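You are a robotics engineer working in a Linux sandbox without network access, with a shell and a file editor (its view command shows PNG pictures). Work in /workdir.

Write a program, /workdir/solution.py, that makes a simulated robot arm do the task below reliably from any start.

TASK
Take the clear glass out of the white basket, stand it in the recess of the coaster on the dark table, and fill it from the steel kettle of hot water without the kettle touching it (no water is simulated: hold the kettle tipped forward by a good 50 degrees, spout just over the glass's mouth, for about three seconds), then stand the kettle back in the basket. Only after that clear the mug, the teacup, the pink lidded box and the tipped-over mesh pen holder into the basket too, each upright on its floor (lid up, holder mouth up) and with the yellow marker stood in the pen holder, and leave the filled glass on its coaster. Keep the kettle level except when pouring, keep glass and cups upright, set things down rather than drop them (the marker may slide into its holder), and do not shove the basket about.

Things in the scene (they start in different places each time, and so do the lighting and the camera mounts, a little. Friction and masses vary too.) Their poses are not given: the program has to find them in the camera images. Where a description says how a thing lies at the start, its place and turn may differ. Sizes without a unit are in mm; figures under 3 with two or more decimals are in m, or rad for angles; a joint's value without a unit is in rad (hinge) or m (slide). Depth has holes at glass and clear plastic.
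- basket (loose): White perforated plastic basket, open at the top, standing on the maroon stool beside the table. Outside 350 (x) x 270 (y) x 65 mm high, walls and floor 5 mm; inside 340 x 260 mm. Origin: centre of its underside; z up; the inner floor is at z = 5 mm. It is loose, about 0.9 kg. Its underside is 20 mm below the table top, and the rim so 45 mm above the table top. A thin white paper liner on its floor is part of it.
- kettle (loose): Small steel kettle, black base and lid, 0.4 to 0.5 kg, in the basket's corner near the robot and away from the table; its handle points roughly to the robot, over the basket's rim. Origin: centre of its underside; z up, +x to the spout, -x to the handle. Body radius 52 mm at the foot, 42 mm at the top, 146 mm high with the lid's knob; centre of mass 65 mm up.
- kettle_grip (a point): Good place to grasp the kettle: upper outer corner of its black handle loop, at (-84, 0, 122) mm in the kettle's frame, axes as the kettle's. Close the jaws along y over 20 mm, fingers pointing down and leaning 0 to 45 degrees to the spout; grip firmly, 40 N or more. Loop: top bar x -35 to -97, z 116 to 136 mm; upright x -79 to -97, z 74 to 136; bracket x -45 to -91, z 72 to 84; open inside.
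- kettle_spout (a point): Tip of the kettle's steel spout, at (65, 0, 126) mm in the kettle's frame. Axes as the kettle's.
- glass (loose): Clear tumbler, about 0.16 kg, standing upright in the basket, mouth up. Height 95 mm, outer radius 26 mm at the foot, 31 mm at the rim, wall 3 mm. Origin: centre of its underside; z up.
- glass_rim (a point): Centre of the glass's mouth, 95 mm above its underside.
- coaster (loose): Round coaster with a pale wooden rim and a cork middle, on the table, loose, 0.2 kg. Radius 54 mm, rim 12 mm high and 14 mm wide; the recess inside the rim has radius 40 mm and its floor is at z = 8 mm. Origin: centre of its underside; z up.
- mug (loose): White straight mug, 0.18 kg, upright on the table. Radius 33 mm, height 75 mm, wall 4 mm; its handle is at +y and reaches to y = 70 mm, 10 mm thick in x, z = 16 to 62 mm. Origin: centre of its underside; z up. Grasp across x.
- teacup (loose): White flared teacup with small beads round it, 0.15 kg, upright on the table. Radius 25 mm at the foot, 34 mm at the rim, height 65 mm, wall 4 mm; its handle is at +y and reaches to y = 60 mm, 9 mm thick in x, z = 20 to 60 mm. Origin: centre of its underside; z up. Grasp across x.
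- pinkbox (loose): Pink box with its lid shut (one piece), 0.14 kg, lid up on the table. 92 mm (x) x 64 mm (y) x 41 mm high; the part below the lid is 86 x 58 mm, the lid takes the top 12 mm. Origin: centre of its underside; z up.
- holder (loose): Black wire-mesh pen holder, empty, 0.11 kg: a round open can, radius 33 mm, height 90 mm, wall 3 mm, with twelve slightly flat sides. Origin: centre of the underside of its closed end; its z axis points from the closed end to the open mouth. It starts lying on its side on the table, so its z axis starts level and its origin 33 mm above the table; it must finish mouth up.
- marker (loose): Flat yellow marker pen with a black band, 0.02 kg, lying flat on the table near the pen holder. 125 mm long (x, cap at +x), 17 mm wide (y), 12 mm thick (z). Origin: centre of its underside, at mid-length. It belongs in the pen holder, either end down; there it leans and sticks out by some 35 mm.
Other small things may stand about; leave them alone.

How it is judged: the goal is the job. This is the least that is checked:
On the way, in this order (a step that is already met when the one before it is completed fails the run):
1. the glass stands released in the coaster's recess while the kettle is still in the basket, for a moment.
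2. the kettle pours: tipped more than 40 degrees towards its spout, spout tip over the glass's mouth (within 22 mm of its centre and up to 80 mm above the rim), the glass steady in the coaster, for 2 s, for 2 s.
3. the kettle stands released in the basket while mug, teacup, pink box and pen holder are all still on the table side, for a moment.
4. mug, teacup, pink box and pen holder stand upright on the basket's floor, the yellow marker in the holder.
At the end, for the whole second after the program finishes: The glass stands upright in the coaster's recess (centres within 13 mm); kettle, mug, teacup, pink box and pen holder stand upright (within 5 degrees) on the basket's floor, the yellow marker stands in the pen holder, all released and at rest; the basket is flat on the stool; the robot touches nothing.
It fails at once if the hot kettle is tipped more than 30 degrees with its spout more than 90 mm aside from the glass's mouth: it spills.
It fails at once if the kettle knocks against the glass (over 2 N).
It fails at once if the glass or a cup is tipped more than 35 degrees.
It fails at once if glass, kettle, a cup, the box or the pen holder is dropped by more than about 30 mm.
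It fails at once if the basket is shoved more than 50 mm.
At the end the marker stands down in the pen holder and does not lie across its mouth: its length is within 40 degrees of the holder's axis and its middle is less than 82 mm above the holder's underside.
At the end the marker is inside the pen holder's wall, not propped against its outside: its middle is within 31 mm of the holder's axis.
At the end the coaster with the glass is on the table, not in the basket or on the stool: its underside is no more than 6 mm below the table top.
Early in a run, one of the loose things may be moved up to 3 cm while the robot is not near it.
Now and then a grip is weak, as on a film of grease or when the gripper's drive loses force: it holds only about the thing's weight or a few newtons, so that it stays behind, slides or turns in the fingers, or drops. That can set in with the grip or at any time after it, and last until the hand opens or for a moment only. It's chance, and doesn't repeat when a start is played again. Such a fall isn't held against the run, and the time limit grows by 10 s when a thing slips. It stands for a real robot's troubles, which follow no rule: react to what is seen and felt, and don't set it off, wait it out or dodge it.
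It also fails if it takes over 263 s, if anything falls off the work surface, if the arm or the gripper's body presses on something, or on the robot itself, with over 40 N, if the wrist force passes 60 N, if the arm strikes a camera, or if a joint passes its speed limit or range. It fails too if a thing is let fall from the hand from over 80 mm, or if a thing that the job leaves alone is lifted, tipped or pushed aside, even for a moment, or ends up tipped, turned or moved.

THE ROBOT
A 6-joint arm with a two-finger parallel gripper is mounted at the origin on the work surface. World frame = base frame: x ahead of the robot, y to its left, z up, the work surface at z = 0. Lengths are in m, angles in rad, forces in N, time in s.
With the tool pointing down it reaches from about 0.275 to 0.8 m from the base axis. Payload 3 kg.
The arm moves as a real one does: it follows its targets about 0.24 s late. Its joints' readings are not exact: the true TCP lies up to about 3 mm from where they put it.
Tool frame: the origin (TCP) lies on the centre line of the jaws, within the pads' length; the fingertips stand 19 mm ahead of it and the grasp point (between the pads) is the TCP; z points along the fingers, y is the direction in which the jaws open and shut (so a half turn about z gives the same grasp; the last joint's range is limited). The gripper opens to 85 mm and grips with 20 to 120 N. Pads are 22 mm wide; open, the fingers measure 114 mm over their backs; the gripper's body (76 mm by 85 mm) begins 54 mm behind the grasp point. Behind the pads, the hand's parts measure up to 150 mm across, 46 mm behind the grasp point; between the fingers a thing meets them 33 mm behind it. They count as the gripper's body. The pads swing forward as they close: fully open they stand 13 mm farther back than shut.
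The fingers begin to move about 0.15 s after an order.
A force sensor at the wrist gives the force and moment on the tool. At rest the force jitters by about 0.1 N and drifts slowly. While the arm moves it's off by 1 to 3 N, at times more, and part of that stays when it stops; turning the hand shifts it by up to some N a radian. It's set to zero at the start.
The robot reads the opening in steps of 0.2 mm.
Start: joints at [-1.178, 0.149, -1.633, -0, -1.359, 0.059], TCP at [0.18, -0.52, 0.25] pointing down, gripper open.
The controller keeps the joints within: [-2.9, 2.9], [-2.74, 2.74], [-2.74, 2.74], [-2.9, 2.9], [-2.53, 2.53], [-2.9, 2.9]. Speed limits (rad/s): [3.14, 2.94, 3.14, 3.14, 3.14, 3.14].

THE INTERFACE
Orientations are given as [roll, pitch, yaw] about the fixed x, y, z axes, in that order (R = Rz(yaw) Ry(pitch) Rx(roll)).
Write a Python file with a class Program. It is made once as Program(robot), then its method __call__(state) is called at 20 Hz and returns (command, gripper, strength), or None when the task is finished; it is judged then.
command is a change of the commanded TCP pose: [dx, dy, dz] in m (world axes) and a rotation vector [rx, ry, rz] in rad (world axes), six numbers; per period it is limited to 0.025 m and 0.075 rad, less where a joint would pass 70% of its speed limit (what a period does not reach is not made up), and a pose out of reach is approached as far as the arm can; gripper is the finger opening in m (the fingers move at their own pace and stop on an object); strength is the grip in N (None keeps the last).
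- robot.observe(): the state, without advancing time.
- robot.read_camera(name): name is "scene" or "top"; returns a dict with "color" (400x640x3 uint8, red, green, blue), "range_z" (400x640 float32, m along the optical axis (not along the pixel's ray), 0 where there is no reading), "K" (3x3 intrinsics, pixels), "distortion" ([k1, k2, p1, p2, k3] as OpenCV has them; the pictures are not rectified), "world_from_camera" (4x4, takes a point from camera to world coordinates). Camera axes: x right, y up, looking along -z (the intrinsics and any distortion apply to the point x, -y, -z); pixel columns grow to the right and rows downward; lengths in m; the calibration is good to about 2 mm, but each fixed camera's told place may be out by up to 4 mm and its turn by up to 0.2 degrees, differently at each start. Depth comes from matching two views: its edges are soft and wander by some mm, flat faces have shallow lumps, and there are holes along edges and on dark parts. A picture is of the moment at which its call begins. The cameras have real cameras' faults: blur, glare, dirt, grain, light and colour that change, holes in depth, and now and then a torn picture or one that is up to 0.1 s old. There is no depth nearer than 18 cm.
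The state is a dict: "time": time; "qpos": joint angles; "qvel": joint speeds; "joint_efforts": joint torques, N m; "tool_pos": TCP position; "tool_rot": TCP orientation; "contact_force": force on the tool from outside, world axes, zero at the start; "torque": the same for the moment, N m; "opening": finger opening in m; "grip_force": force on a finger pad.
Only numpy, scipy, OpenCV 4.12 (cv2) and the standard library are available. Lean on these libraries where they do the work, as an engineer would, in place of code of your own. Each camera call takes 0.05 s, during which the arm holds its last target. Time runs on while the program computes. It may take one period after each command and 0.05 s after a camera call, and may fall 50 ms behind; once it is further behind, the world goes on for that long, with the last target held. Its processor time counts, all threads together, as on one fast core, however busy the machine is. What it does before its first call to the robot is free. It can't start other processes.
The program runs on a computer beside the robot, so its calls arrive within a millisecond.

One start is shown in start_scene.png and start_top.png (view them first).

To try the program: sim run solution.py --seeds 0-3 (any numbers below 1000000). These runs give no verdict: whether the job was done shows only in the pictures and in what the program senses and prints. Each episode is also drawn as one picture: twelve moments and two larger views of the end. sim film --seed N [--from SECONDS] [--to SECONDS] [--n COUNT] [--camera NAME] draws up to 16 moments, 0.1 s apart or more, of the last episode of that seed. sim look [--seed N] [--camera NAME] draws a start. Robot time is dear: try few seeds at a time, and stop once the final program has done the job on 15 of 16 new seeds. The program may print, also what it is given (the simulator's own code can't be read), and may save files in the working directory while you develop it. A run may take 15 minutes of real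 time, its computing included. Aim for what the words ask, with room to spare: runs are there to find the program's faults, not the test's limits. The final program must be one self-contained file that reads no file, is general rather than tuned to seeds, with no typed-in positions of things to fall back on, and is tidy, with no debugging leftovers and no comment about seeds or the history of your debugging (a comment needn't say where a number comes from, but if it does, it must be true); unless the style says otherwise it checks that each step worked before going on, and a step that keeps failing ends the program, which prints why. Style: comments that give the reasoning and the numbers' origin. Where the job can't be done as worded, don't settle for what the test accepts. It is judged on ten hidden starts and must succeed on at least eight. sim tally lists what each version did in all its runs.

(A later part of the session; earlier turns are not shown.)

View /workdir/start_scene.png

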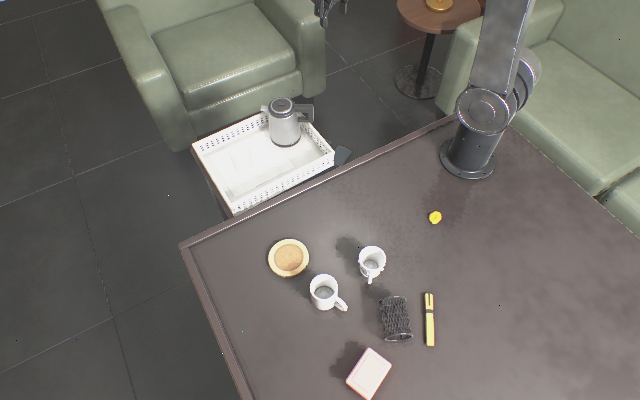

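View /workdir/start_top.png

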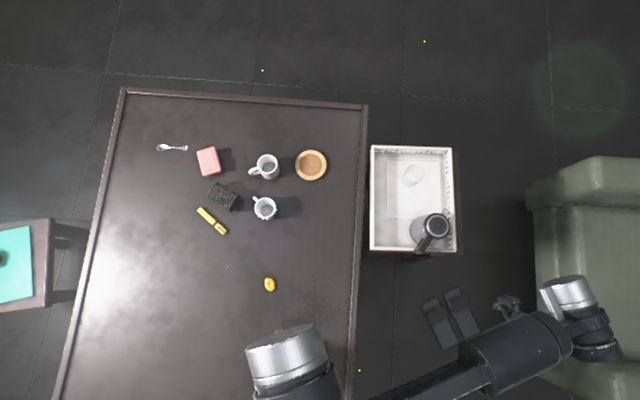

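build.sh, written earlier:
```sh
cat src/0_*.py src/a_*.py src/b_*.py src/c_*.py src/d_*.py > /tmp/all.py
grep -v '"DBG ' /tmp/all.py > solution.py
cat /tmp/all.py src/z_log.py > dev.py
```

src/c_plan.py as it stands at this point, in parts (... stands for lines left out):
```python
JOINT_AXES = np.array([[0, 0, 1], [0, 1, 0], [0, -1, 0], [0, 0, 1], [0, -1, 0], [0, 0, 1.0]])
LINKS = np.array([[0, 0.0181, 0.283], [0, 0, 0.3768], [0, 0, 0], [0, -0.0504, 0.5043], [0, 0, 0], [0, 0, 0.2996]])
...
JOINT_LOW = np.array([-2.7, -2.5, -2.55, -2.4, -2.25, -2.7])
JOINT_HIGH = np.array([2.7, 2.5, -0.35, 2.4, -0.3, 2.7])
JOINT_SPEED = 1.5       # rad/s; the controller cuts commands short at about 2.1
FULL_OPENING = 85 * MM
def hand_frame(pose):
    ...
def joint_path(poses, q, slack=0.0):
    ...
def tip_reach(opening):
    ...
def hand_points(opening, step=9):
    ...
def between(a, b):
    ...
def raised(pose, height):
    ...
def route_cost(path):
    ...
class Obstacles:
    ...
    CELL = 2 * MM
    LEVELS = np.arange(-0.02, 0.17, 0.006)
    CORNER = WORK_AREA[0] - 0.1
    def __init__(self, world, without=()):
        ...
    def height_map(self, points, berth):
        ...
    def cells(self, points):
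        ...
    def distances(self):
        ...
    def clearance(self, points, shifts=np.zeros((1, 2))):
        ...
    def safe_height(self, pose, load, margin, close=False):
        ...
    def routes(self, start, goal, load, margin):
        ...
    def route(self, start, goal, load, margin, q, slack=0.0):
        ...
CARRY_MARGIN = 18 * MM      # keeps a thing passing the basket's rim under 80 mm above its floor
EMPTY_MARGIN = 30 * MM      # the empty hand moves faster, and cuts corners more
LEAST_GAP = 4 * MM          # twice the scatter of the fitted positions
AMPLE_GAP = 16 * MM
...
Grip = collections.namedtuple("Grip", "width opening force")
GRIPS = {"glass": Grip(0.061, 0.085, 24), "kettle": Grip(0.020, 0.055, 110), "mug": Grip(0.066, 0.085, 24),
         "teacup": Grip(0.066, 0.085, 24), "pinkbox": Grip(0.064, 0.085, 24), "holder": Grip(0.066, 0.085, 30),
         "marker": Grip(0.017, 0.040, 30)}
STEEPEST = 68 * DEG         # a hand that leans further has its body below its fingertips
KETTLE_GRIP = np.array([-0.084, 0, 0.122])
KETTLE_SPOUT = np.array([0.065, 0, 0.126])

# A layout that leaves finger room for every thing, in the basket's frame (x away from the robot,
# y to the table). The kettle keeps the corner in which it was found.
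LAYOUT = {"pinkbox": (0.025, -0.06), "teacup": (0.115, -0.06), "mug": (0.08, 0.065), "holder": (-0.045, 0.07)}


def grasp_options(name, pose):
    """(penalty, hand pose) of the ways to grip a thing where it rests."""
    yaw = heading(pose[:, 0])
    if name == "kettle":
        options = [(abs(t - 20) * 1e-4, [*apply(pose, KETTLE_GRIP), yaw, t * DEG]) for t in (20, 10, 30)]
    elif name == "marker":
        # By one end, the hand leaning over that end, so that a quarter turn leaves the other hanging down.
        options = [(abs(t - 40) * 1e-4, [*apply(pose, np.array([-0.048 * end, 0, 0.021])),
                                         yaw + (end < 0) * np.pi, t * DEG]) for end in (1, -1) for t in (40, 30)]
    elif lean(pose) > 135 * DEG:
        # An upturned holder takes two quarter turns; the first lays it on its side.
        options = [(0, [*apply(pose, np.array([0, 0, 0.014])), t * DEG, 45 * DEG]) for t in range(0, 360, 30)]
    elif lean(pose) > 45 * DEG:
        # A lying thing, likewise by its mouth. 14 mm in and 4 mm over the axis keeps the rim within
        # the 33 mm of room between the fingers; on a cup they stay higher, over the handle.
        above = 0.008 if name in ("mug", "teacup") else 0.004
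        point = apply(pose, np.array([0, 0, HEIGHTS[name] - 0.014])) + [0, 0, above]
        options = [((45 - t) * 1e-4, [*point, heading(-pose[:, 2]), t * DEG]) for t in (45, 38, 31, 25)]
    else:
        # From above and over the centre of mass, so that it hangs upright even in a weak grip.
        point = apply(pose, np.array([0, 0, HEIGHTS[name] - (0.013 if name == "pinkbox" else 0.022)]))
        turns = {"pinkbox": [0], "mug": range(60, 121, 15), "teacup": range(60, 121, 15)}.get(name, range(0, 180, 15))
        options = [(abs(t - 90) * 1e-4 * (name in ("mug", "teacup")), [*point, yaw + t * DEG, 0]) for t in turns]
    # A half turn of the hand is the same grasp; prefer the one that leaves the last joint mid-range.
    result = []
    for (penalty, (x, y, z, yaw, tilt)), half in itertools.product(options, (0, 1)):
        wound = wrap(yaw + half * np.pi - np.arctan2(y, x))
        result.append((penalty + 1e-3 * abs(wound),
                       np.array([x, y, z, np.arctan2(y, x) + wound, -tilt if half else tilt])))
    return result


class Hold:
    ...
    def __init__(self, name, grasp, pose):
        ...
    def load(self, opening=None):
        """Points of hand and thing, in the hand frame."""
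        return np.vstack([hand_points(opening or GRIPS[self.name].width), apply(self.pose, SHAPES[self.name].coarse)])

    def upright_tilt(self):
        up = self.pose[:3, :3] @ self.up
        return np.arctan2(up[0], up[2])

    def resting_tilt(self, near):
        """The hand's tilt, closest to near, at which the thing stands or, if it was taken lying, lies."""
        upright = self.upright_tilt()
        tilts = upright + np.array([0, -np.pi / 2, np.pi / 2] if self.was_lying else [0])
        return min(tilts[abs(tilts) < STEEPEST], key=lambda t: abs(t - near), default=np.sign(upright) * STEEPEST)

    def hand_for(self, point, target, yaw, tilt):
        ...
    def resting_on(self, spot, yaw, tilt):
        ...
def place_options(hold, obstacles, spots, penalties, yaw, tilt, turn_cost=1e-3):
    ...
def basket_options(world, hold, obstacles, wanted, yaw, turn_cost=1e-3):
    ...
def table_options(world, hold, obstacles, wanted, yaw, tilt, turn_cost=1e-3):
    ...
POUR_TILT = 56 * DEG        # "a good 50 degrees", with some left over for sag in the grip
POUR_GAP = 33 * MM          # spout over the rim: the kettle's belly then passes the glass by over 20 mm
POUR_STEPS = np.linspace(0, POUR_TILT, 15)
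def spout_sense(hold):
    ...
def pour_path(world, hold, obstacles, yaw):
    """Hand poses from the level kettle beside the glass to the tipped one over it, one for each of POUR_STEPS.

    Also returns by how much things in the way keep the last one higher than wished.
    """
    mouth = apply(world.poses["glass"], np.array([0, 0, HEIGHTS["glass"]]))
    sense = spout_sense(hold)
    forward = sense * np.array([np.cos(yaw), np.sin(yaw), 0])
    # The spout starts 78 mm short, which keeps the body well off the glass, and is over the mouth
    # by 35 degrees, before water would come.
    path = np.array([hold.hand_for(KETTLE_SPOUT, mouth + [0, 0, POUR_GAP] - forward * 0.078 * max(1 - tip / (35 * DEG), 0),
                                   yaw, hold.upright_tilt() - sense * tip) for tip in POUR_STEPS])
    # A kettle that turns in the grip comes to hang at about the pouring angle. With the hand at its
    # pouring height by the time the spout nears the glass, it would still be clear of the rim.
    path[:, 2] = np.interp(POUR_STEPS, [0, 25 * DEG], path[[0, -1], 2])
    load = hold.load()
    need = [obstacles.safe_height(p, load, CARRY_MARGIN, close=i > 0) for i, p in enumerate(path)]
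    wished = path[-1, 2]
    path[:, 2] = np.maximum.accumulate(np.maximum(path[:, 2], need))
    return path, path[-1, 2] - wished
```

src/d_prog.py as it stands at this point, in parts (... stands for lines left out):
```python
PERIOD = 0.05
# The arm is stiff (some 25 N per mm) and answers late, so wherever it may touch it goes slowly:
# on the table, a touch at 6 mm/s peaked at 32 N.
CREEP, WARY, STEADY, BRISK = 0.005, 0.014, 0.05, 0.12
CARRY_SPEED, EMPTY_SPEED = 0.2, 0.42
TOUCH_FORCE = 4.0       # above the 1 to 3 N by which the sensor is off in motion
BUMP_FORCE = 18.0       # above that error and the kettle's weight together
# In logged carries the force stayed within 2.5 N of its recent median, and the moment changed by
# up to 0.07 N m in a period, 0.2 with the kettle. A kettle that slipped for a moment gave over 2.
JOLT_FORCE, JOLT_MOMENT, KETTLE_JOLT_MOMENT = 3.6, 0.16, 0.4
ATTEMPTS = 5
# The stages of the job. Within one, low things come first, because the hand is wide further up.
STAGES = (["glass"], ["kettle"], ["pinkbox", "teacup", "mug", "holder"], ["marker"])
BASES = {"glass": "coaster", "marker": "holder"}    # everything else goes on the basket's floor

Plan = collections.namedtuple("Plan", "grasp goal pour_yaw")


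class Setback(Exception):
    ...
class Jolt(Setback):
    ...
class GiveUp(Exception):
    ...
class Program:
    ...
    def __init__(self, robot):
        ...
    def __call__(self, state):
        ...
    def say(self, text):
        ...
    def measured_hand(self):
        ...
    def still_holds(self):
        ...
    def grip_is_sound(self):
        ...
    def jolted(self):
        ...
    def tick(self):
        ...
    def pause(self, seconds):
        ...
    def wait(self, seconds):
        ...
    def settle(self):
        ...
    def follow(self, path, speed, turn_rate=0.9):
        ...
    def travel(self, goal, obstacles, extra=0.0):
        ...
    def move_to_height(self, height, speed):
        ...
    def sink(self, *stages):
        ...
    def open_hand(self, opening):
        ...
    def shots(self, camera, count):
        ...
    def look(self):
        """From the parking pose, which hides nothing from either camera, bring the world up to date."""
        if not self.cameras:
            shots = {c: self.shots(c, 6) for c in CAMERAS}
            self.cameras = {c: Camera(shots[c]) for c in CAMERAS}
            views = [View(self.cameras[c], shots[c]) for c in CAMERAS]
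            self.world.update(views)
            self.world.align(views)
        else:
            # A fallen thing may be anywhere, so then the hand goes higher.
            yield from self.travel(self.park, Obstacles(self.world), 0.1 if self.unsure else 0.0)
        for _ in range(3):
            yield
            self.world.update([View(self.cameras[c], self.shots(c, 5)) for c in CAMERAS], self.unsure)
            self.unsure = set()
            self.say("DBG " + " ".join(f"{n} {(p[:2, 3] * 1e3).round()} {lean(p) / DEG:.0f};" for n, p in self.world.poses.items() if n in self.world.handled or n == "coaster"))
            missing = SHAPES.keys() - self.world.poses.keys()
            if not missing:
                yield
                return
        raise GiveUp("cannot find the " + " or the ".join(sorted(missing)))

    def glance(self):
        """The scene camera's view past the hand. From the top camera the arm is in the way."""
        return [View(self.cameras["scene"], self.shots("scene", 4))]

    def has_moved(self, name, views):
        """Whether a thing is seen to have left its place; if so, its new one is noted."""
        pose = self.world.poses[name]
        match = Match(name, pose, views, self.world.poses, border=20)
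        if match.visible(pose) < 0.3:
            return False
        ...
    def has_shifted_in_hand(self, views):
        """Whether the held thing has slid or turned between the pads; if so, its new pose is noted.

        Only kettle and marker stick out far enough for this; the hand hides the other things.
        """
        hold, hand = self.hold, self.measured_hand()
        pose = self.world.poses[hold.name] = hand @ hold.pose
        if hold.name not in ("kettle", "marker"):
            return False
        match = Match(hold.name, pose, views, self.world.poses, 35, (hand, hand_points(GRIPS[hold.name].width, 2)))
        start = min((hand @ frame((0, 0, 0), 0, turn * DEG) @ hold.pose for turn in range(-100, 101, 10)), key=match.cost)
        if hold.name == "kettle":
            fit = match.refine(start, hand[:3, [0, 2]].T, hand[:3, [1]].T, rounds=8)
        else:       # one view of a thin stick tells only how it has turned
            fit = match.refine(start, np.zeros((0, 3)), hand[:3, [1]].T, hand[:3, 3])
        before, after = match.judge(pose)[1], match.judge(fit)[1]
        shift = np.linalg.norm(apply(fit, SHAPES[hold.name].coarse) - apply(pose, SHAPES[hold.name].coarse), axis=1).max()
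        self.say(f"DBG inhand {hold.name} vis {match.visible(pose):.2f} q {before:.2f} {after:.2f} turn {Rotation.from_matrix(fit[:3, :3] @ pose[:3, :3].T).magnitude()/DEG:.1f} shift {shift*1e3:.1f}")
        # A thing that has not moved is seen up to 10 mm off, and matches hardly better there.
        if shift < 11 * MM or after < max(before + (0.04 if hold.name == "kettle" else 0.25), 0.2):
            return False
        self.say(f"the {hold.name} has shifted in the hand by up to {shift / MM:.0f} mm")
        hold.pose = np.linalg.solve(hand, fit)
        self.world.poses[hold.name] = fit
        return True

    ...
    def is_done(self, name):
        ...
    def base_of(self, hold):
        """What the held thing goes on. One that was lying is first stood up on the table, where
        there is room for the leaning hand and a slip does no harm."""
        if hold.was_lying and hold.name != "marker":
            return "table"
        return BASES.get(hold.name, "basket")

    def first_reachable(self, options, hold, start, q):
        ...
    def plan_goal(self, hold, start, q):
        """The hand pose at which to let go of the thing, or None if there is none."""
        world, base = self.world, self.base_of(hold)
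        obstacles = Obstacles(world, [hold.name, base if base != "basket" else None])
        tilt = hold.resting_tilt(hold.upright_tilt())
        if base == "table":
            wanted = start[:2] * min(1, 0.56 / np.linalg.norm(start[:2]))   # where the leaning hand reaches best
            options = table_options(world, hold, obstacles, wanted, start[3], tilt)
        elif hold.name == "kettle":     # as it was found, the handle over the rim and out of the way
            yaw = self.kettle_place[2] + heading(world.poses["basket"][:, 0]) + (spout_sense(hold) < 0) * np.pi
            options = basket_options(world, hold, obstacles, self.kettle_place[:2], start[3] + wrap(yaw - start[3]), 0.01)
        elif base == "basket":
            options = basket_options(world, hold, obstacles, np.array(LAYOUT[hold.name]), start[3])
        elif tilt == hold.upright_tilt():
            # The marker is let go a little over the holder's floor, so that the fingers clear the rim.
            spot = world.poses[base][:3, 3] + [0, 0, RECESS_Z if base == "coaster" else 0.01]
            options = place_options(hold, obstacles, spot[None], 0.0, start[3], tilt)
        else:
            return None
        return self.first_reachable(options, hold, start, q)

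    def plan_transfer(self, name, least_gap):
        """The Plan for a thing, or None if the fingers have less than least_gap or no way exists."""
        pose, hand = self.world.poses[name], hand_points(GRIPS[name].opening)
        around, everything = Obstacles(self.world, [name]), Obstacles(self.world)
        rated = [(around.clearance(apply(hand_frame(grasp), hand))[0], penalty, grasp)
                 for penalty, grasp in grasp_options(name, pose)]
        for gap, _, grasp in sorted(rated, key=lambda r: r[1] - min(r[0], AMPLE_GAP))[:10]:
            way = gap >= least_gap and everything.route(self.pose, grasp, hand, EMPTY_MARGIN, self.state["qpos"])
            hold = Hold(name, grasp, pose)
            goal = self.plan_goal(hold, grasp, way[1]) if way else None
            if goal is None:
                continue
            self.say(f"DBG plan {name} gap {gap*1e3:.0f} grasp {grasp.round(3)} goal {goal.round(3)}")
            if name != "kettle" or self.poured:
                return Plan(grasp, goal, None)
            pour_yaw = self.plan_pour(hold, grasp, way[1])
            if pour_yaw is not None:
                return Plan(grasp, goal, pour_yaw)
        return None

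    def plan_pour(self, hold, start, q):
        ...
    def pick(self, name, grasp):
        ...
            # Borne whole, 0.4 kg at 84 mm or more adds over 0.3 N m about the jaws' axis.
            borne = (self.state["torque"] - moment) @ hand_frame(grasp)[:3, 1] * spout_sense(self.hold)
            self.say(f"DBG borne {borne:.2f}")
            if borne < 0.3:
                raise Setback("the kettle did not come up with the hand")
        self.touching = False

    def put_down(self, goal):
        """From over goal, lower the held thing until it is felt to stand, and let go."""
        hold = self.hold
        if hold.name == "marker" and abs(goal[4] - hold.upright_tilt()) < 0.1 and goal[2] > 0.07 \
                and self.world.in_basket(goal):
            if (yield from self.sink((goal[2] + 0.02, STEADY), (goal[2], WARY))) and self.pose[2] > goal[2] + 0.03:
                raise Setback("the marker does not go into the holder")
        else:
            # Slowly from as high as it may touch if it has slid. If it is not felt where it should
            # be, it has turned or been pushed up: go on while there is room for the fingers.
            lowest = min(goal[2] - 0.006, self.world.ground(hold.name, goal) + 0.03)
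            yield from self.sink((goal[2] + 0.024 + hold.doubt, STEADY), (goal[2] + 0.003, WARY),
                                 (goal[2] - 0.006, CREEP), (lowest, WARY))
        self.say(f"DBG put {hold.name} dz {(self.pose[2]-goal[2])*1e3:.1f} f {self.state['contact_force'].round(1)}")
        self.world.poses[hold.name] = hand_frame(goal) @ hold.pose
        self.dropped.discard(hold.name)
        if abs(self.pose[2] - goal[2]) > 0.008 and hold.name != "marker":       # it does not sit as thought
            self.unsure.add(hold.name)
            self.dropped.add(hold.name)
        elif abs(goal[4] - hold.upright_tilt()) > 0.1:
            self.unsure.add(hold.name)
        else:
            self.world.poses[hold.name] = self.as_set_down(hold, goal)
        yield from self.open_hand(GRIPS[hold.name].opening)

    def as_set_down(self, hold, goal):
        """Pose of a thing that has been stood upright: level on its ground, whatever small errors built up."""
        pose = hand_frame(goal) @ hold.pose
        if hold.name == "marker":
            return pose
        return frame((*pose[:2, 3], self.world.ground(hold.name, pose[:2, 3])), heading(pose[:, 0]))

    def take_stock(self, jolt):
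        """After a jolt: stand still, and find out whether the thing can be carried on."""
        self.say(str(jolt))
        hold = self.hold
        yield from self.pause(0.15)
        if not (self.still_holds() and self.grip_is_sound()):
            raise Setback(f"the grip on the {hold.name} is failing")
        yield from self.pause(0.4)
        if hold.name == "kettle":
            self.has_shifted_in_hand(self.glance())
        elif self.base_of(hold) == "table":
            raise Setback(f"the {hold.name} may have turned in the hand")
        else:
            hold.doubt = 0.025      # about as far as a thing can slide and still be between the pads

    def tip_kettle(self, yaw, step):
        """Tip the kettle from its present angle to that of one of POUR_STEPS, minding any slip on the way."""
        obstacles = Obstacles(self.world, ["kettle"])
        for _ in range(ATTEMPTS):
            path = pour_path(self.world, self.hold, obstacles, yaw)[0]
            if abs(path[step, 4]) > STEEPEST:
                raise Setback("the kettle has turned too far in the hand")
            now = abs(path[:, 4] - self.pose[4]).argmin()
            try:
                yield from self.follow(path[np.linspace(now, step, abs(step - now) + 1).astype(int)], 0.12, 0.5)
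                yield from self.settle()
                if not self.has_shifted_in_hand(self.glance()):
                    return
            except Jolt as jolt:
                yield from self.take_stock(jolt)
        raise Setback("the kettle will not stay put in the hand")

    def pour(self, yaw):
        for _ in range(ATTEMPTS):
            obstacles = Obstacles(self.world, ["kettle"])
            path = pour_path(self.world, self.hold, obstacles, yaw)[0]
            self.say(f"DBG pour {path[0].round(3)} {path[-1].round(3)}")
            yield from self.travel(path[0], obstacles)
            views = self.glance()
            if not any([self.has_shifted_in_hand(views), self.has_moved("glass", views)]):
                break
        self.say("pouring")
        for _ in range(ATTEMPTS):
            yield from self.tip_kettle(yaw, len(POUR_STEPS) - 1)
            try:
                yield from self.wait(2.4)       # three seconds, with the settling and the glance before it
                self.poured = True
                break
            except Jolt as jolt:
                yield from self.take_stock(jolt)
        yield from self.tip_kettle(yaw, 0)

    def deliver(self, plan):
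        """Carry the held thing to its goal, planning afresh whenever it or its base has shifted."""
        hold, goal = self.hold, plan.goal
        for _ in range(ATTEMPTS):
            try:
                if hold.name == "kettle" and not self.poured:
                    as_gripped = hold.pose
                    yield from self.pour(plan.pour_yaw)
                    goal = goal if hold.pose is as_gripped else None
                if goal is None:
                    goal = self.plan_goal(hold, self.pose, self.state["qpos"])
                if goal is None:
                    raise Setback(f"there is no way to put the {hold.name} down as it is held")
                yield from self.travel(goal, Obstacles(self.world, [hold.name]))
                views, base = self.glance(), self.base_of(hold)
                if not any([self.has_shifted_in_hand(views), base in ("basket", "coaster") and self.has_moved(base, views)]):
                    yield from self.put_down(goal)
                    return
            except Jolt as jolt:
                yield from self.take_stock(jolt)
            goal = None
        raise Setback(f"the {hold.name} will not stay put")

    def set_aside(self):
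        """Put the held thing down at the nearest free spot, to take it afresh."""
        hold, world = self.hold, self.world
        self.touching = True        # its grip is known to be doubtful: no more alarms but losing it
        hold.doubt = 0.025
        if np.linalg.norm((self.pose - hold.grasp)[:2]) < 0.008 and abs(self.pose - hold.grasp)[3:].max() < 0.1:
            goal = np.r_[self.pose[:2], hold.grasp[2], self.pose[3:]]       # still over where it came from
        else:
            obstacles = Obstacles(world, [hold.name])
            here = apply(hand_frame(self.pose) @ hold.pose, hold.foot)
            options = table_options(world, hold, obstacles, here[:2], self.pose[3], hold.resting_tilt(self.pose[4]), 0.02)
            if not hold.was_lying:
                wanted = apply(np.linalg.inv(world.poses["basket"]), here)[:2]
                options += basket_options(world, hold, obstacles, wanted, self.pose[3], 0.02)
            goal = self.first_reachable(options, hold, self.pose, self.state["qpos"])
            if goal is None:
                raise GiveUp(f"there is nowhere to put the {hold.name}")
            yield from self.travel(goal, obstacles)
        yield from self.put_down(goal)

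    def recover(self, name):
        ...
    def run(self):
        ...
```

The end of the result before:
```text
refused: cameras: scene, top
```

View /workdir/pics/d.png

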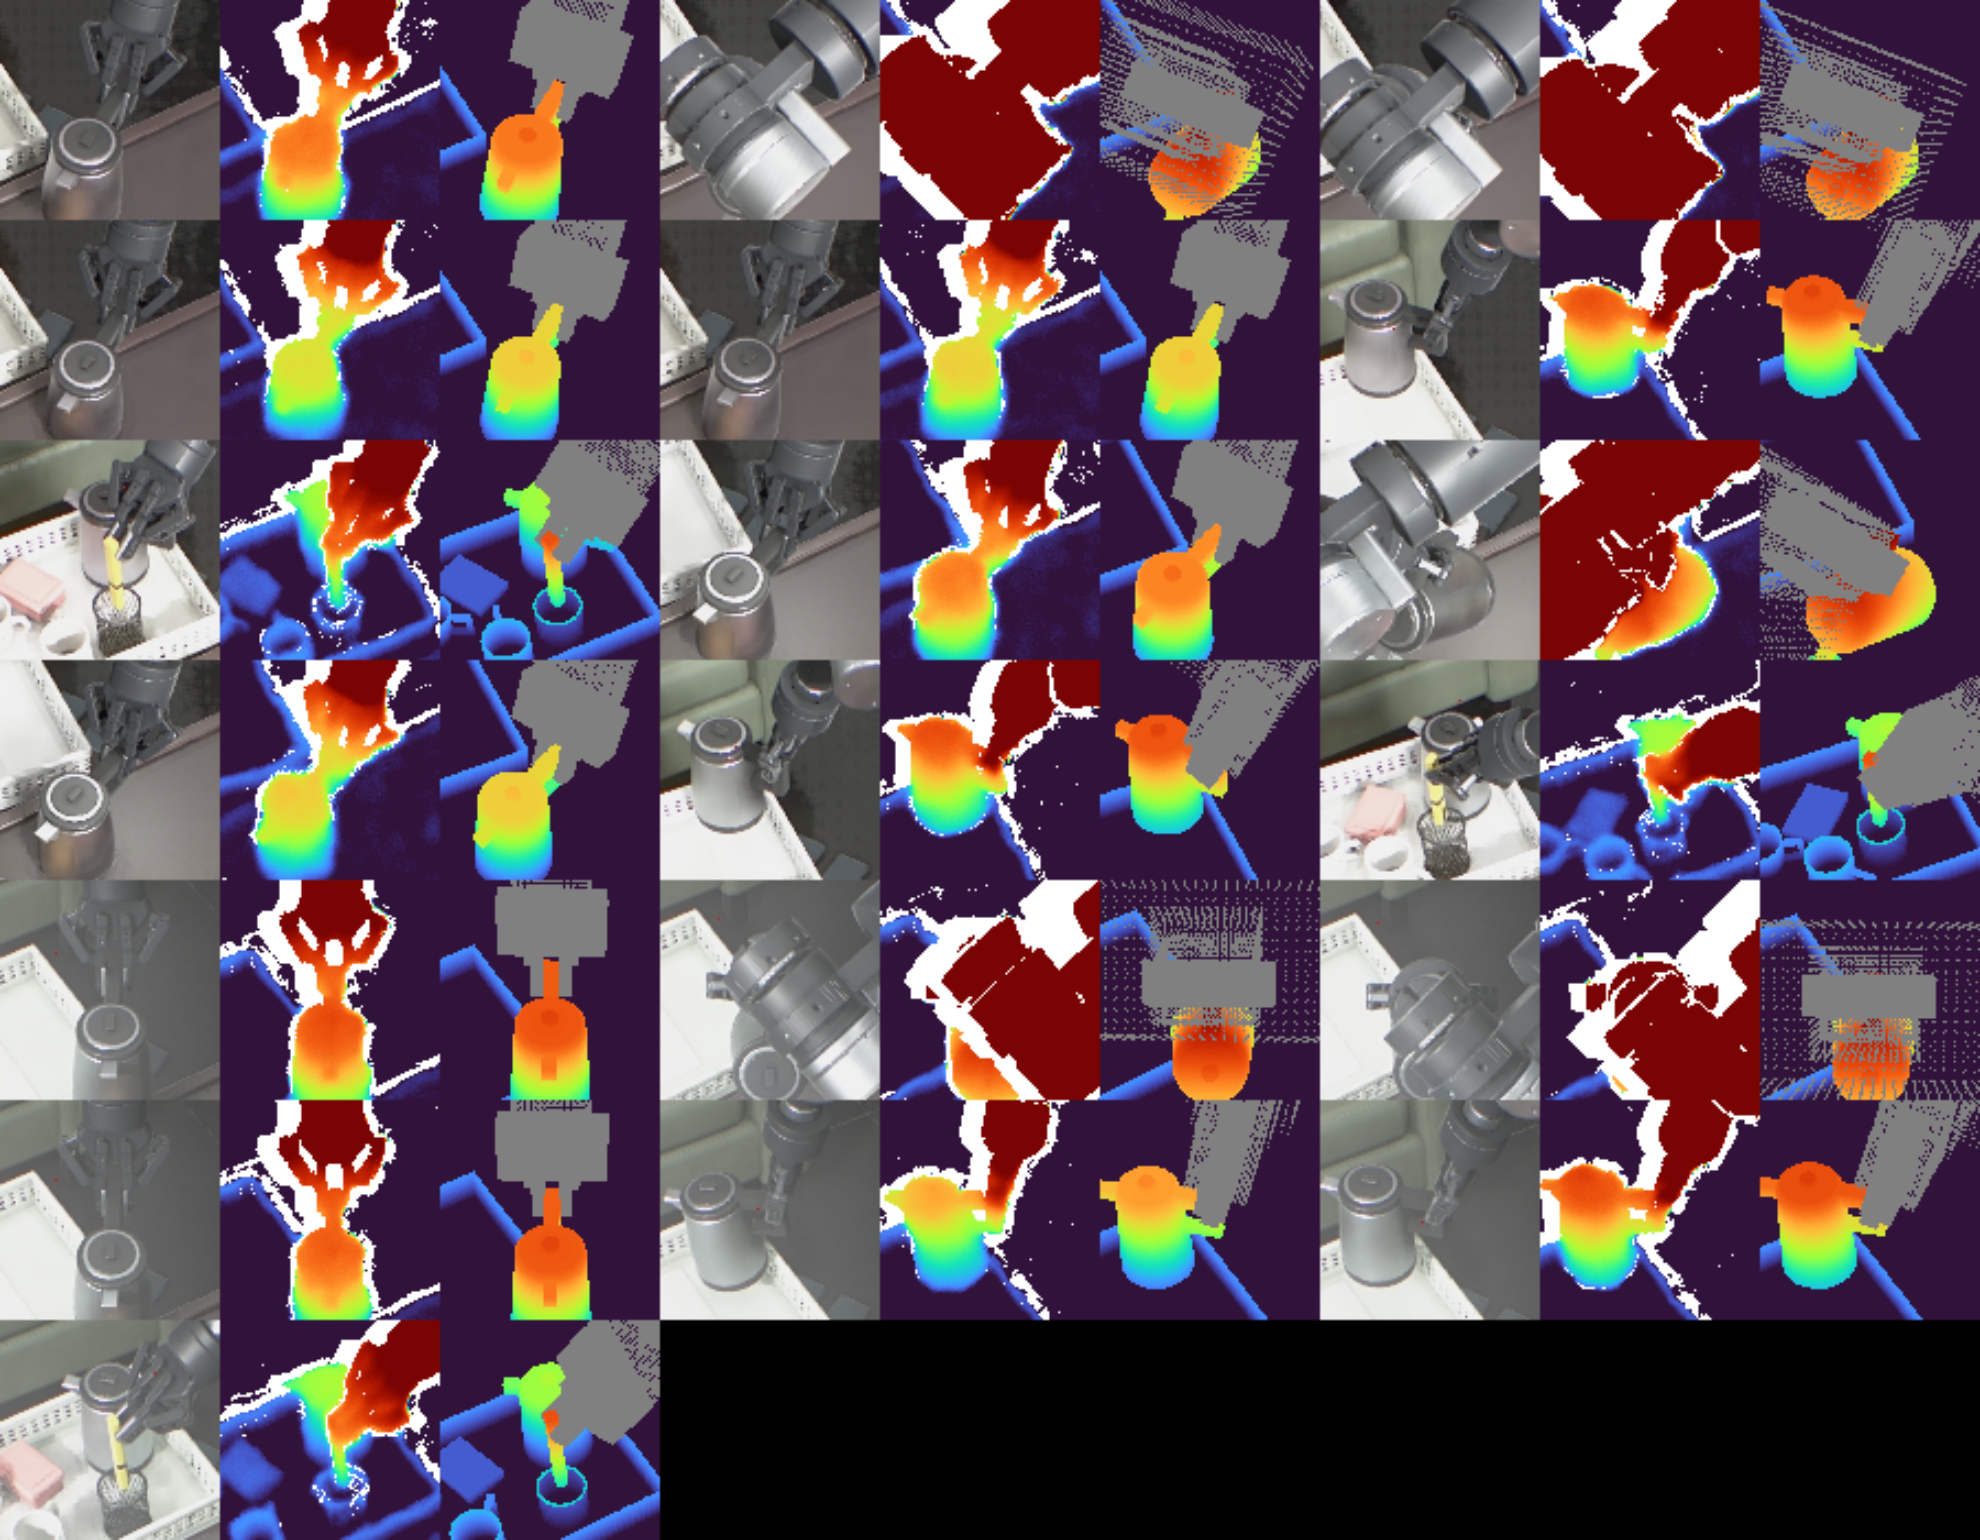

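```bash
cd /workdir; python3 - <<'E'
def rep(a,b):
    global s
    assert s.count(a)==1,(s.count(a),a)
    s=s.replace(a,b)
s=open('src/c_plan.py').read()
rep('''yaw + (end < 0) * np.pi, t * DEG]) for end in (1, -1) for t in (40, 30)]
''','''yaw + (end < 0) * np.pi, t * DEG]) for end in (1, -1) for t in (40, 30)]
        options += [(LAST_RESORT, [*apply(pose, np.array([x, 0, 0.021])), yaw, 0]) for x in (-0.04, -0.01, 0.01, 0.04)]
''')
rep('''for t in (45, 38, 31, 25)]
''','''for t in (45, 38, 31, 25)]
        middle = apply(pose, np.array([0, 0, HEIGHTS[name] / 2])) + [0, 0, 0.008]
        options.append((LAST_RESORT, [*middle, heading(pose[:, 2]), 0]))
''')
rep('''

def grasp_options(''','''
# Penalty on taking a lying thing from straight above. That cannot stand it up, but gets it out of a
# corner and onto the open table.
LAST_RESORT = 0.1


def grasp_options(''')
rep('''    def resting_tilt(''','''    def can_stand(self):
        return abs(self.upright_tilt()) < STEEPEST

    def resting_tilt(''')
rep("obstacles.safe_height(p, load, CARRY_MARGIN, close=i > 0)","obstacles.safe_height(p, load, CARRY_MARGIN + hold.doubt, close=i > 0)")
rep('''    path = np.array([hold.hand_for(KETTLE_SPOUT, mouth + [0, 0, POUR_GAP] - forward * 0.078 * max(1 - tip / (35 * DEG), 0),
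                                   yaw, hold.upright_tilt() - sense * tip) for tip in POUR_STEPS])
''','''    spouts = mouth + [0, 0, POUR_GAP] - np.outer(np.interp(POUR_STEPS, [0, 35 * DEG], [0.078, 0]), forward)
    path = np.array([hold.hand_for(KETTLE_SPOUT, spout, yaw, hold.upright_tilt() - sense * tip)
                     for spout, tip in zip(spouts, POUR_STEPS)])
''')
open('src/c_plan.py','w').write(s)

s=open('src/d_prog.py').read()
rep('''# In logged carries the force stayed within 2.5 N of its recent median, and the moment changed by
# up to 0.07 N m in a period, 0.2 with the kettle. A kettle that slipped for a moment gave over 2.
JOLT_FORCE, JOLT_MOMENT, KETTLE_JOLT_MOMENT = 3.6, 0.16, 0.4''','''# In logged carries the force stayed within about 3 N of its recent median, and the moment changed by
# up to 0.13 N m in a period, 0.4 with the kettle. A kettle that slipped for a moment gave over 2.
JOLT_FORCE, JOLT_MOMENT, KETTLE_JOLT_MOMENT = 3.6, 0.18, 0.5''')
rep('''    def glance(self):
        """The scene camera's view past the hand. From the top camera the arm is in the way."""
        return [View(self.cameras["scene"], self.shots("scene", 4))]
''','''    def glance(self):
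        """A view past the hand. That is the scene camera's; only a tipped kettle shows better from the top."""
        tipped = self.hold is not None and self.hold.name == "kettle" and abs(self.pose[4] - self.hold.upright_tilt()) > 0.2
        return [View(self.cameras[c], self.shots(c, 4)) for c in (CAMERAS if tipped else ["scene"])]
''')
a=s.index('        start = min((hand @');b=s.index('        self.say(f"the {hold.name} has shifted')
s=s[:a]+'''        if match.visible(pose) < 0.5:
            self.say(f"DBG inhand {hold.name} hidden {match.visible(pose):.2f}")
            return False
        turned = (hand @ frame((0, 0, 0), 0, turn * DEG) @ hold.pose for turn in range(-100, 101, 10))
        fit = min(turned, key=match.cost)
        # The least quality to believe, and the least gain in it. Of the marker the hand hides a part.
        if hold.name == "kettle":
            fit, good, better = match.refine(fit, hand[:3, [0, 2]].T, hand[:3, [1]].T, rounds=8), 0.85, 0.015
        else:       # one view of a thin stick tells only how it has turned
            fit, good, better = match.refine(fit, np.zeros((0, 3)), hand[:3, [1]].T, hand[:3, 3]), 0.3, 0.2
        before, after = match.judge(pose)[1], match.judge(fit)[1]
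        points = SHAPES[hold.name].coarse
        shift = np.linalg.norm(apply(fit, points) - apply(pose, points), axis=1).max()
        self.say(f"DBG inhand {hold.name} vis {match.visible(pose):.2f} q {before:.2f} {after:.2f} turn {Rotation.from_matrix(fit[:3, :3] @ pose[:3, :3].T).magnitude()/DEG:.1f} shift {shift*1e3:.1f}")
        if after < good:
            return False
        hold.doubt = 0.0
        if shift < 11 * MM or after < before + better:      # in logs, unmoved things were seen up to 11 mm off
            return False
'''+s[b:]
rep('''        if hold.was_lying and hold.name != "marker":''','''        if hold.was_lying and not (hold.name == "marker" and hold.can_stand()):''')
rep('''            options = table_options(world, hold, obstacles, wanted, start[3], tilt)
''','''            yaw, turn_cost = start[3], 1e-3
            if not hold.can_stand():    # lay it with its top end away from the robot, as suits the next grasp
                top = hand_frame([0, 0, 0, yaw, tilt])[:3, :3] @ hold.pose[:3, :3] @ hold.up
                yaw, turn_cost = yaw + wrap(heading(wanted) - heading(top)), 0.01
            options = table_options(world, hold, obstacles, wanted, yaw, tilt, turn_cost)
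''')
rep('''        elif tilt == hold.upright_tilt():
''','''        else:
''')
rep('''start[3], tilt)
        else:
            return None
''','''start[3], tilt)
''')
a=s.index('    def put_down');b=s.index('    def take_stock')
s=s[:a]+'''    def put_down(self, goal, into_holder=False):
        """From over goal, lower the held thing until it is felt to stand, and let go."""
        hold, world = self.hold, self.world
        if into_holder:
            if (yield from self.sink((goal[2] + 0.02, STEADY), (goal[2], WARY))) and self.pose[2] > goal[2] + 0.03:
                raise Setback("the marker does not go into the holder")
        else:
            # Slowly from as high as it may touch if it has slid, or was gripped lying and so at a
            # less certain height. If it is not felt where it should be, it has turned or been pushed
            # up in the grip: go on while there is room for the fingers.
            lowest = min(goal[2] - 0.006, world.ground(hold.name, goal) + 0.03)
            yield from self.sink((goal[2] + 0.024 + hold.doubt, STEADY), (goal[2] + 0.003 + 0.003 * hold.was_lying, WARY),
                                 (goal[2] - 0.006, CREEP), (lowest, WARY))
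        self.say(f"DBG put {hold.name} dz {(self.pose[2]-goal[2])*1e3:.1f} f {self.state['contact_force'].round(1)}")
        pose = world.poses[hold.name] = hand_frame(goal) @ hold.pose
        self.dropped.discard(hold.name)
        if abs(self.pose[2] - goal[2]) > 0.008 and not into_holder:
            self.say(f"the {hold.name} touched down {abs(self.pose[2] - goal[2]) / MM:.0f} mm from where it should")
            self.dropped.add(hold.name)
        if hold.name in self.dropped or hold.name == "marker" or lean(pose) > 10 * DEG:
            self.unsure.add(hold.name)
        else:       # released, it stands level on its ground, whatever small errors have built up
            world.poses[hold.name] = frame((*pose[:2, 3], world.ground(hold.name, pose[:2, 3])), heading(pose[:, 0]))
        yield from self.open_hand(GRIPS[hold.name].opening)

'''+s[b:]
rep('''        if hold.name == "kettle":
            self.has_shifted_in_hand(self.glance())
        elif self.base_of(hold) == "table":
            raise Setback(f"the {hold.name} may have turned in the hand")
        else:
            hold.doubt = 0.025      # about as far as a thing can slide and still be between the pads
''','''        hold.doubt = MOST_SLIDE
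        if hold.name == "kettle":
            self.has_shifted_in_hand(self.glance())
''')
rep("hold.doubt = 0.025\n","hold.doubt = MOST_SLIDE\n")
rep("ATTEMPTS = 5\n","MOST_SLIDE = 25 * MM    # about as far as a thing can slide and still be between the pads\nATTEMPTS = 5\n")
rep('''            now = abs(path[:, 4] - self.pose[4]).argmin()
            try:
                yield from self.follow(path[np.linspace(now, step, abs(step - now) + 1).astype(int)], 0.12, 0.5)
                yield from self.settle()
                if not self.has_shifted_in_hand(self.glance()):
''','''            now = abs(path[:, 4] - self.pose[4]).argmin()
            to = 0 if self.hold.doubt else step     # in doubt, back to level, where the camera sees it well
            try:
                yield from self.follow(path[np.linspace(now, to, abs(to - now) + 1).round().astype(int)], 0.12, 0.5)
                yield from self.settle()
                if not self.has_shifted_in_hand(self.glance()) and to == step:
''')
rep('''                    yield from self.put_down(goal)
                    return''','''                    yield from self.put_down(goal, into_holder=base == "holder")
                    return''')
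rep("wait(2.4)       # three seconds, with the settling and the glance before it","wait(2.3)       # some three seconds, with the settling and the glance before it")
rep('''            yield from self.travel(self.park, Obstacles(self.world), 0.1 if self.unsure else 0.0)''','''            yield from self.travel(self.park, Obstacles(self.world), 0.1 if self.unsure & self.dropped else 0.0)''')
rep('''        for gap, _, grasp in sorted(rated, key=lambda r: r[1] - min(r[0], AMPLE_GAP))[:10]:
            way = gap >= least_gap and everything.route(''','''        rated = [r for r in rated if r[0] >= least_gap and (r[1] < LAST_RESORT or least_gap <= LEAST_GAP)]
        for gap, _, grasp in sorted(rated, key=lambda r: r[1] - min(r[0], AMPLE_GAP))[:10]:
            way = everything.route(''')
open('src/d_prog.py','w').write(s)
E
cat > src/y_inj.py <<'E'

_Q = Program
class Program(_Q):
    """dev only: lets go of things once in mid-carry"""
    done=None; n_open=0
    def __call__(s, st):
        r=super().__call__(st)
        if r is None: return r
        if s.done is None:
            s.done=set()
            k=int(abs(s.cameras['scene'].pose[0,3])*1e6)%2 if 0 else int(s.id.split('_')[0])
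            s.scn={727533:{'glass':.22,'pinkbox':.62,'holder':-.2},729461:{'kettle':.012,'mug':.62,'marker':.6}}[k]
        h=s.hold
        if h and h.name in s.scn and h.name not in s.done and not s.touching:
            d=s.scn[h.name]
            if (d>0 and np.linalg.norm(s.pose[:2]-h.grasp[:2])>d) or (d<0 and s.pose[4]>d):
                s.done.add(h.name); s.n_open=7; s.wide=h.opening+.004; print('INJECT',h.name,st['time'],s.pose.round(3))
        if s.n_open: s.n_open-=1; return r[0],s.wide,r[2]
        return r
E
echo 'cat dev.py src/y_inj.py > inj.py' >> build.sh; sh build.sh; time sim run inj.py --seeds 0-1 | grep -v "moved?"
```

```text
seed 0: ran (242.8 s, 15.5 s of it while the program computed)
  peaks (forces smoothed over 0.04 s; joint_speed as a share of its limit): {'wrist_N': 20.74, 'joint_speed': 0.48}
  printed:
    log 727533_223883
      3.1 s  DBG coaster [542. -58.] 0;
      3.8 s  DBG plan glass gap 97 grasp [ 0.648 -0.367  0.058 -0.501  0.   ] goal [ 0.542 -0.058  0.081 -0.501  0.   ]
      3.8 s  taking the glass
     10.6 s  DBG grip glass 60.4 f 25.4 [-1.2  1.2 12.4]
    INJECT glass 13.2 [ 0.593 -0.146  0.133 -0.501  0.   ]
     13.4 s  the glass stirred in the hand
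     13.6 s  the grip on the glass is failing
     14.1 s  the glass slipped out of the hand
     17.5 s  DBG coaster [542. -58.] 0; glass [ 614. -115.] 87;
     18.4 s  DBG plan glass gap 72 grasp [ 0.64  -0.038  0.034  1.24  -0.785] goal [0.618 0.003 0.081 1.24  0.733]
     18.4 s  taking the glass
     26.2 s  DBG grip glass 61.0 f 25.5 [-2.  -2.3  4.6]
     32.7 s  DBG put glass dz 1.9 f [-2.6 -2.2  5.1]
     36.9 s  DBG coaster [542. -58.] 0; glass [617.   8.] 0;
     37.6 s  DBG plan glass gap 78 grasp [0.617 0.008 0.073 0.131 0.   ] goal [ 0.542 -0.058  0.081  0.131  0.   ]
     37.6 s  taking the glass
     44.7 s  DBG grip glass 61.0 f 24.1 [-2.6 -2.4 18.1]
     49.9 s  DBG put glass dz 1.0 f [-3.4 -0.   8.9]
     53.6 s  DBG coaster [541. -58.] 0; glass [542. -59.] 0;
     54.2 s  DBG plan kettle gap 201 grasp [ 0.412 -0.302  0.107 -1.025  0.349] goal [ 0.413 -0.302  0.107 -1.038  0.349]
     54.2 s  taking the kettle
     60.2 s  DBG grip kettle 18.3 f 106.7 [-4.4  4.6 17.1]
     61.1 s  DBG borne 0.56
     61.1 s  DBG pour [ 0.432 -0.258  0.185  1.069  0.349] [ 0.5   -0.135  0.257  1.069 -0.628]
     65.2 s  DBG inhand kettle vis 0.92 q 0.96 0.97 turn 0.0 shift 3.8
     65.2 s  pouring
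     68.3 s  DBG inhand kettle hidden 0.43
     74.0 s  DBG inhand kettle vis 0.93 q 0.96 0.97 turn 0.6 shift 4.2
     77.7 s  DBG inhand kettle vis 0.70 q 0.97 0.98 turn 3.4 shift 7.9
     81.5 s  DBG put kettle dz 0.9 f [-2.4  2.2  5.8]
     84.2 s  DBG kettle [ 456. -375.] 0; coaster [541. -58.] 0; glass [542. -59.] 0;
     84.9 s  DBG plan teacup gap 36 grasp [ 0.492  0.09   0.043 -0.663  0.   ] goal [ 0.671 -0.377  0.028 -0.401  0.   ]
     84.9 s  taking the teacup
     92.0 s  DBG grip teacup 65.2 f 27.2 [1.8 1.1 2.5]
    102.9 s  DBG put teacup dz -8.2 f [-1.7 -2.6  7.9]
    102.9 s  the teacup touched down 8 mm from where it should
    106.7 s  DBG kettle [ 456. -375.] 0; coaster [541. -58.] 0; glass [542. -59.] 0; teacup [ 671. -379.] 0;
    107.6 s  DBG plan mug gap 23 grasp [0.594 0.193 0.053 1.765 0.   ] goal [ 0.639 -0.279  0.038  1.765  0.   ]
    107.6 s  taking the mug
    114.8 s  DBG grip mug 66.6 f 25.2 [-0.9 -1.8 18.8]
    115.8 s  the mug stirred in the hand
    115.9 s  the grip on the mug is failing
    117.5 s  DBG put mug dz 3.9 f [-1.4 -3.2  2.5]
    121.8 s  DBG kettle [ 456. -376.] 0; coaster [541. -58.] 0; glass [542. -59.] 0; teacup [ 671. -379.] 0; mug [593. 196.] 0;
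    122.6 s  DBG plan mug gap 20 grasp [0.593 0.196 0.053 1.754 0.   ] goal [ 0.639 -0.265  0.038  0.707  0.   ]
    122.6 s  taking the mug
    129.7 s  DBG grip mug 64.1 f 30.1 [-2.  -1.1 15.9]
    138.1 s  DBG put mug dz 1.0 f [-2.9 -1.9  4.9]
    141.5 s  DBG kettle [ 456. -375.] 0; coaster [540. -58.] 0; glass [542. -59.] 0; teacup [ 671. -379.] 0; mug [ 641. -264.] 0;
    142.4 s  DBG plan pinkbox gap 80 grasp [ 0.647  0.271  0.028 -0.167  0.   ] goal [ 0.555 -0.318  0.013  0.357  0.   ]
    142.4 s  taking the pinkbox
    150.2 s  DBG grip pinkbox 63.5 f 28.5 [-1.3 -0.6  9.4]
    159.6 s  DBG put pinkbox dz 1.0 f [-4.6 -0.1  8.8]
    162.8 s  DBG kettle [ 456. -375.] 0; pinkbox [ 554. -319.] 0; coaster [541. -58.] 0; glass [542. -59.] 0; teacup [ 670. -379.] 0; mug [ 641. -265.] 0;
    163.4 s  DBG plan holder gap 387 grasp [ 0.55   0.398  0.037  0.879 -0.663] goal [0.452 0.325 0.076 1.141 0.908]
    163.4 s  taking the holder
    171.0 s  DBG grip holder 65.4 f 33.6 [-0.7 -1.1 11.2]
    INJECT holder 172.6917 [ 0.521  0.376  0.083  0.957 -0.194]
    172.9 s  the holder stirred in the hand
    173.0 s  the grip on the holder is failing
    173.6 s  the holder slipped out of the hand
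    178.3 s  DBG kettle [ 456. -375.] 0; pinkbox [ 553. -318.] 0; coaster [540. -58.] 0; glass [542. -59.] 0; teacup [ 671. -379.] 0; mug [ 641. -265.] 0; holder [486. 334.] 90;
    179.4 s  DBG plan holder gap 384 grasp [ 0.53   0.396  0.037  0.951 -0.785] goal [0.446 0.332 0.076 0.951 0.785]
    179.4 s  taking the holder
    186.9 s  DBG grip holder 65.4 f 35.3 [-2.  -1.6  3.7]
    193.2 s  DBG put holder dz 2.4 f [-3.9  1.1 11.9]
    197.3 s  DBG kettle [ 456. -375.] 0; pinkbox [ 553. -318.] 0; coaster [540. -58.] 0; glass [542. -59.] 0; teacup [ 670. -379.] 0; mug [ 641. -264.] 0; holder [446. 335.] 0;
    198.0 s  DBG plan holder gap 301 grasp [0.446 0.335 0.068 0.514 0.   ] goal [ 0.514 -0.243  0.053  1.561  0.   ]
    198.0 s  taking the holder
    204.9 s  DBG grip holder 66.2 f 33.4 [-0.9 -2.7 20.6]
    213.9 s  DBG put holder dz 1.4 f [-3.1 -1.5  8.7]
    217.8 s  DBG kettle [ 456. -374.] 0; pinkbox [ 553. -317.] 0; coaster [540. -58.] 0; glass [542. -59.] 0; teacup [ 670. -379.] 0; mug [ 642. -265.] 0; holder [ 513. -244.] 0;
    218.5 s  DBG plan marker gap 272 grasp [ 0.373  0.39   0.021  1.042 -0.698] goal [ 0.506 -0.231  0.104 -1.052  0.873]
    218.5 s  taking the marker
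    228.3 s  DBG grip marker 15.8 f 32.7 [-1.  -0.6  7.3]
    234.0 s  DBG inhand marker vis 0.66 q 0.50 0.50 turn 0.0 shift 0.0
    237.2 s  DBG put marker dz 0.0 f [ 0.1  0.1 -0.5]
    240.7 s  DBG kettle [ 456. -374.] 0; pinkbox [ 553. -318.] 0; coaster [540. -58.] 0; glass [542. -59.] 0; teacup [ 670. -379.] 0; mug [ 642. -265.] 0; holder [ 512. -243.] 0; marker [ 510. -242.] 91;
    241.4 s  everything is in its place
seed 1: ran (179.32 s, 12.57 s of it while the program computed)
  peaks (forces smoothed over 0.04 s; joint_speed as a share of its limit): {'wrist_N': 20.08, 'joint_speed': 0.48}
  printed:
    log 729461_223883
      2.6 s  DBG coaster [490. -18.] 0;
      3.4 s  DBG plan glass gap 55 grasp [ 0.583 -0.287  0.058 -0.52   0.   ] goal [ 0.49  -0.018  0.081 -0.52   0.   ]
      3.4 s  taking the glass
     10.0 s  DBG grip glass 59.6 f 26.1 [ 1.9  2.  12.7]
     13.8 s  the coaster has moved by 22 mm
     17.8 s  DBG put glass dz 0.6 f [-0.6 -1.3  9.5]
     21.4 s  DBG glass [482. -37.] 0; coaster [481. -38.] 0;
     22.1 s  DBG plan kettle gap 244 grasp [ 0.378 -0.335  0.107 -0.7    0.349] goal [ 0.377 -0.322  0.107 -0.694  0.349]
     22.1 s  taking the kettle
     28.0 s  DBG grip kettle 18.1 f 106.2 [-0.5  2.7  9.1]
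     28.9 s  DBG borne 0.70
     28.9 s  DBG pour [ 0.368 -0.233  0.185  1.046  0.349] [ 0.438 -0.112  0.257  1.046 -0.628]
    INJECT kettle 30.4083 [ 0.378 -0.322  0.185 -0.475  0.349]
     30.6 s  the kettle stirred in the hand
     30.8 s  the grip on the kettle is failing
     31.4 s  the kettle slipped out of the hand
     34.3 s  DBG glass [482. -37.] 0; coaster [481. -38.] 0; kettle [ 486. -346.] 0;
     35.1 s  DBG plan kettle gap 207 grasp [ 0.412 -0.307  0.107 -0.493  0.349] goal [ 0.377 -0.322  0.107 -0.694  0.349]
     35.1 s  taking the kettle
     41.4 s  DBG grip kettle 18.3 f 106.7 [-4.2  2.3 15.3]
     42.3 s  DBG borne 0.70
     42.3 s  DBG pour [ 0.411 -0.253  0.185  1.253  0.349] [ 0.455 -0.119  0.257  1.253 -0.628]
     46.0 s  DBG inhand kettle vis 0.90 q 0.97 0.98 turn 0.3 shift 5.8
     46.0 s  pouring
     49.2 s  DBG inhand kettle hidden 0.44
     54.8 s  DBG inhand kettle vis 0.91 q 0.96 0.98 turn 1.3 shift 9.1
     58.2 s  DBG inhand kettle vis 0.83 q 0.94 0.96 turn 3.1 shift 9.4
     61.9 s  DBG put kettle dz 0.9 f [2.2 0.8 3.3]
     64.5 s  DBG glass [482. -37.] 0; coaster [481. -38.] 0; kettle [ 442. -374.] 0;
     65.2 s  DBG plan pinkbox gap 67 grasp [ 0.511  0.149  0.028 -0.722  0.   ] goal [ 0.58  -0.368  0.013 -0.722  0.   ]
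     65.2 s  taking the pinkbox
     72.0 s  DBG grip pinkbox 63.7 f 25.9 [ 2.1  0.9 15.7]
     80.0 s  DBG put pinkbox dz 0.9 f [-0.4 -0.   2.6]
     83.0 s  DBG pinkbox [ 582. -367.] 0; glass [482. -37.] 0; coaster [481. -38.] 0; kettle [ 442. -374.] 0;
     83.6 s  DBG plan teacup gap 123 grasp [0.671 0.169 0.043 0.881 0.   ] goal [ 0.641 -0.31   0.028  0.619  0.   ]
     83.6 s  taking the teacup
     90.6 s  DBG grip teacup 65.2 f 26.7 [ 1.6  3.1 10.8]
     98.1 s  DBG put teacup dz 1.1 f [-0.9  2.3  4.9]
    101.3 s  DBG teacup [ 638. -305.] 0; pinkbox [ 582. -367.] 0; glass [482. -37.] 0; coaster [481. -38.] 0; kettle [ 442. -373.] 0;
    101.9 s  DBG plan mug gap 44 grasp [ 0.57   0.375  0.053 -0.433  0.   ] goal [ 0.576 -0.257  0.038 -0.695  0.   ]
    101.9 s  taking the mug
    109.1 s  DBG grip mug 64.3 f 29.1 [ 0.2 -0.3 17.3]
    INJECT mug 113.825 [ 0.581 -0.247  0.119 -0.69   0.   ]
    114.0 s  the mug stirred in the hand
    114.2 s  the grip on the mug is failing
    114.9 s  the mug slipped out of the hand
    118.5 s  DBG teacup [ 637. -304.] 0; pinkbox [ 582. -366.] 0; glass [482. -37.] 0; coaster [481. -38.] 0; kettle [ 442. -373.] 0; mug [ 590. -246.] 0;
    119.4 s  DBG plan holder gap 324 grasp [ 0.466  0.368  0.037  0.725 -0.785] goal [0.437 0.344 0.076 0.987 0.785]
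    119.4 s  taking the holder
    126.5 s  DBG grip holder 65.4 f 35.9 [-1.2  2.6  8.8]
    133.2 s  DBG put holder dz 1.5 f [-2.4  3.2 11.5]
    137.2 s  DBG teacup [ 638. -306.] 0; pinkbox [ 582. -366.] 0; holder [435. 347.] 0; glass [482. -37.] 0; coaster [481. -38.] 0; kettle [ 442. -373.] 0; mug [ 591. -246.] 0;
    137.9 s  DBG plan holder gap 283 grasp [0.435 0.347 0.068 0.607 0.   ] goal [ 0.479 -0.255  0.053  1.131  0.   ]
    137.9 s  taking the holder
    144.9 s  DBG grip holder 66.8 f 32.2 [-2.1  5.5 20.1]
    154.0 s  DBG put holder dz 1.3 f [-2.   3.1  9. ]
    157.8 s  DBG teacup [ 638. -306.] 0; pinkbox [ 582. -367.] 0; holder [ 476. -251.] 0; glass [482. -37.] 0; coaster [481. -38.] 0; kettle [ 441. -373.] 0; mug [ 591. -247.] 0;
    158.6 s  DBG plan marker gap 267 grasp [ 0.319  0.407  0.021  1.425 -0.698] goal [ 0.462 -0.249  0.104 -0.145  0.873]
    158.6 s  taking the marker
    168.5 s  DBG grip marker 15.8 f 32.7 [-0.4  3.2  6.2]
    INJECT marker 173.1333 [ 0.447 -0.188  0.192 -0.036  0.763]
    173.3 s  the marker stirred in the hand
    173.5 s  the grip on the marker is failing
    173.9 s  the marker slipped out of the hand
    177.0 s  DBG teacup [ 638. -306.] 0; pinkbox [ 582. -367.] 0; holder [ 476. -251.] 0; glass [482. -37.] 0; coaster [481. -38.] 0; kettle [ 441. -373.] 0; mug [ 591. -247.] 0; marker [ 516. -174.] 0;
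    177.7 s  giving up: found no way to move the marker
seed 0 drawn, picture: /workdir/pics/film_26_0.png
seed 1 drawn, picture: /workdir/pics/film_26_1.png
2 run

real	10m44.077s
user	0m0.078s
sys	0m0.018s
```

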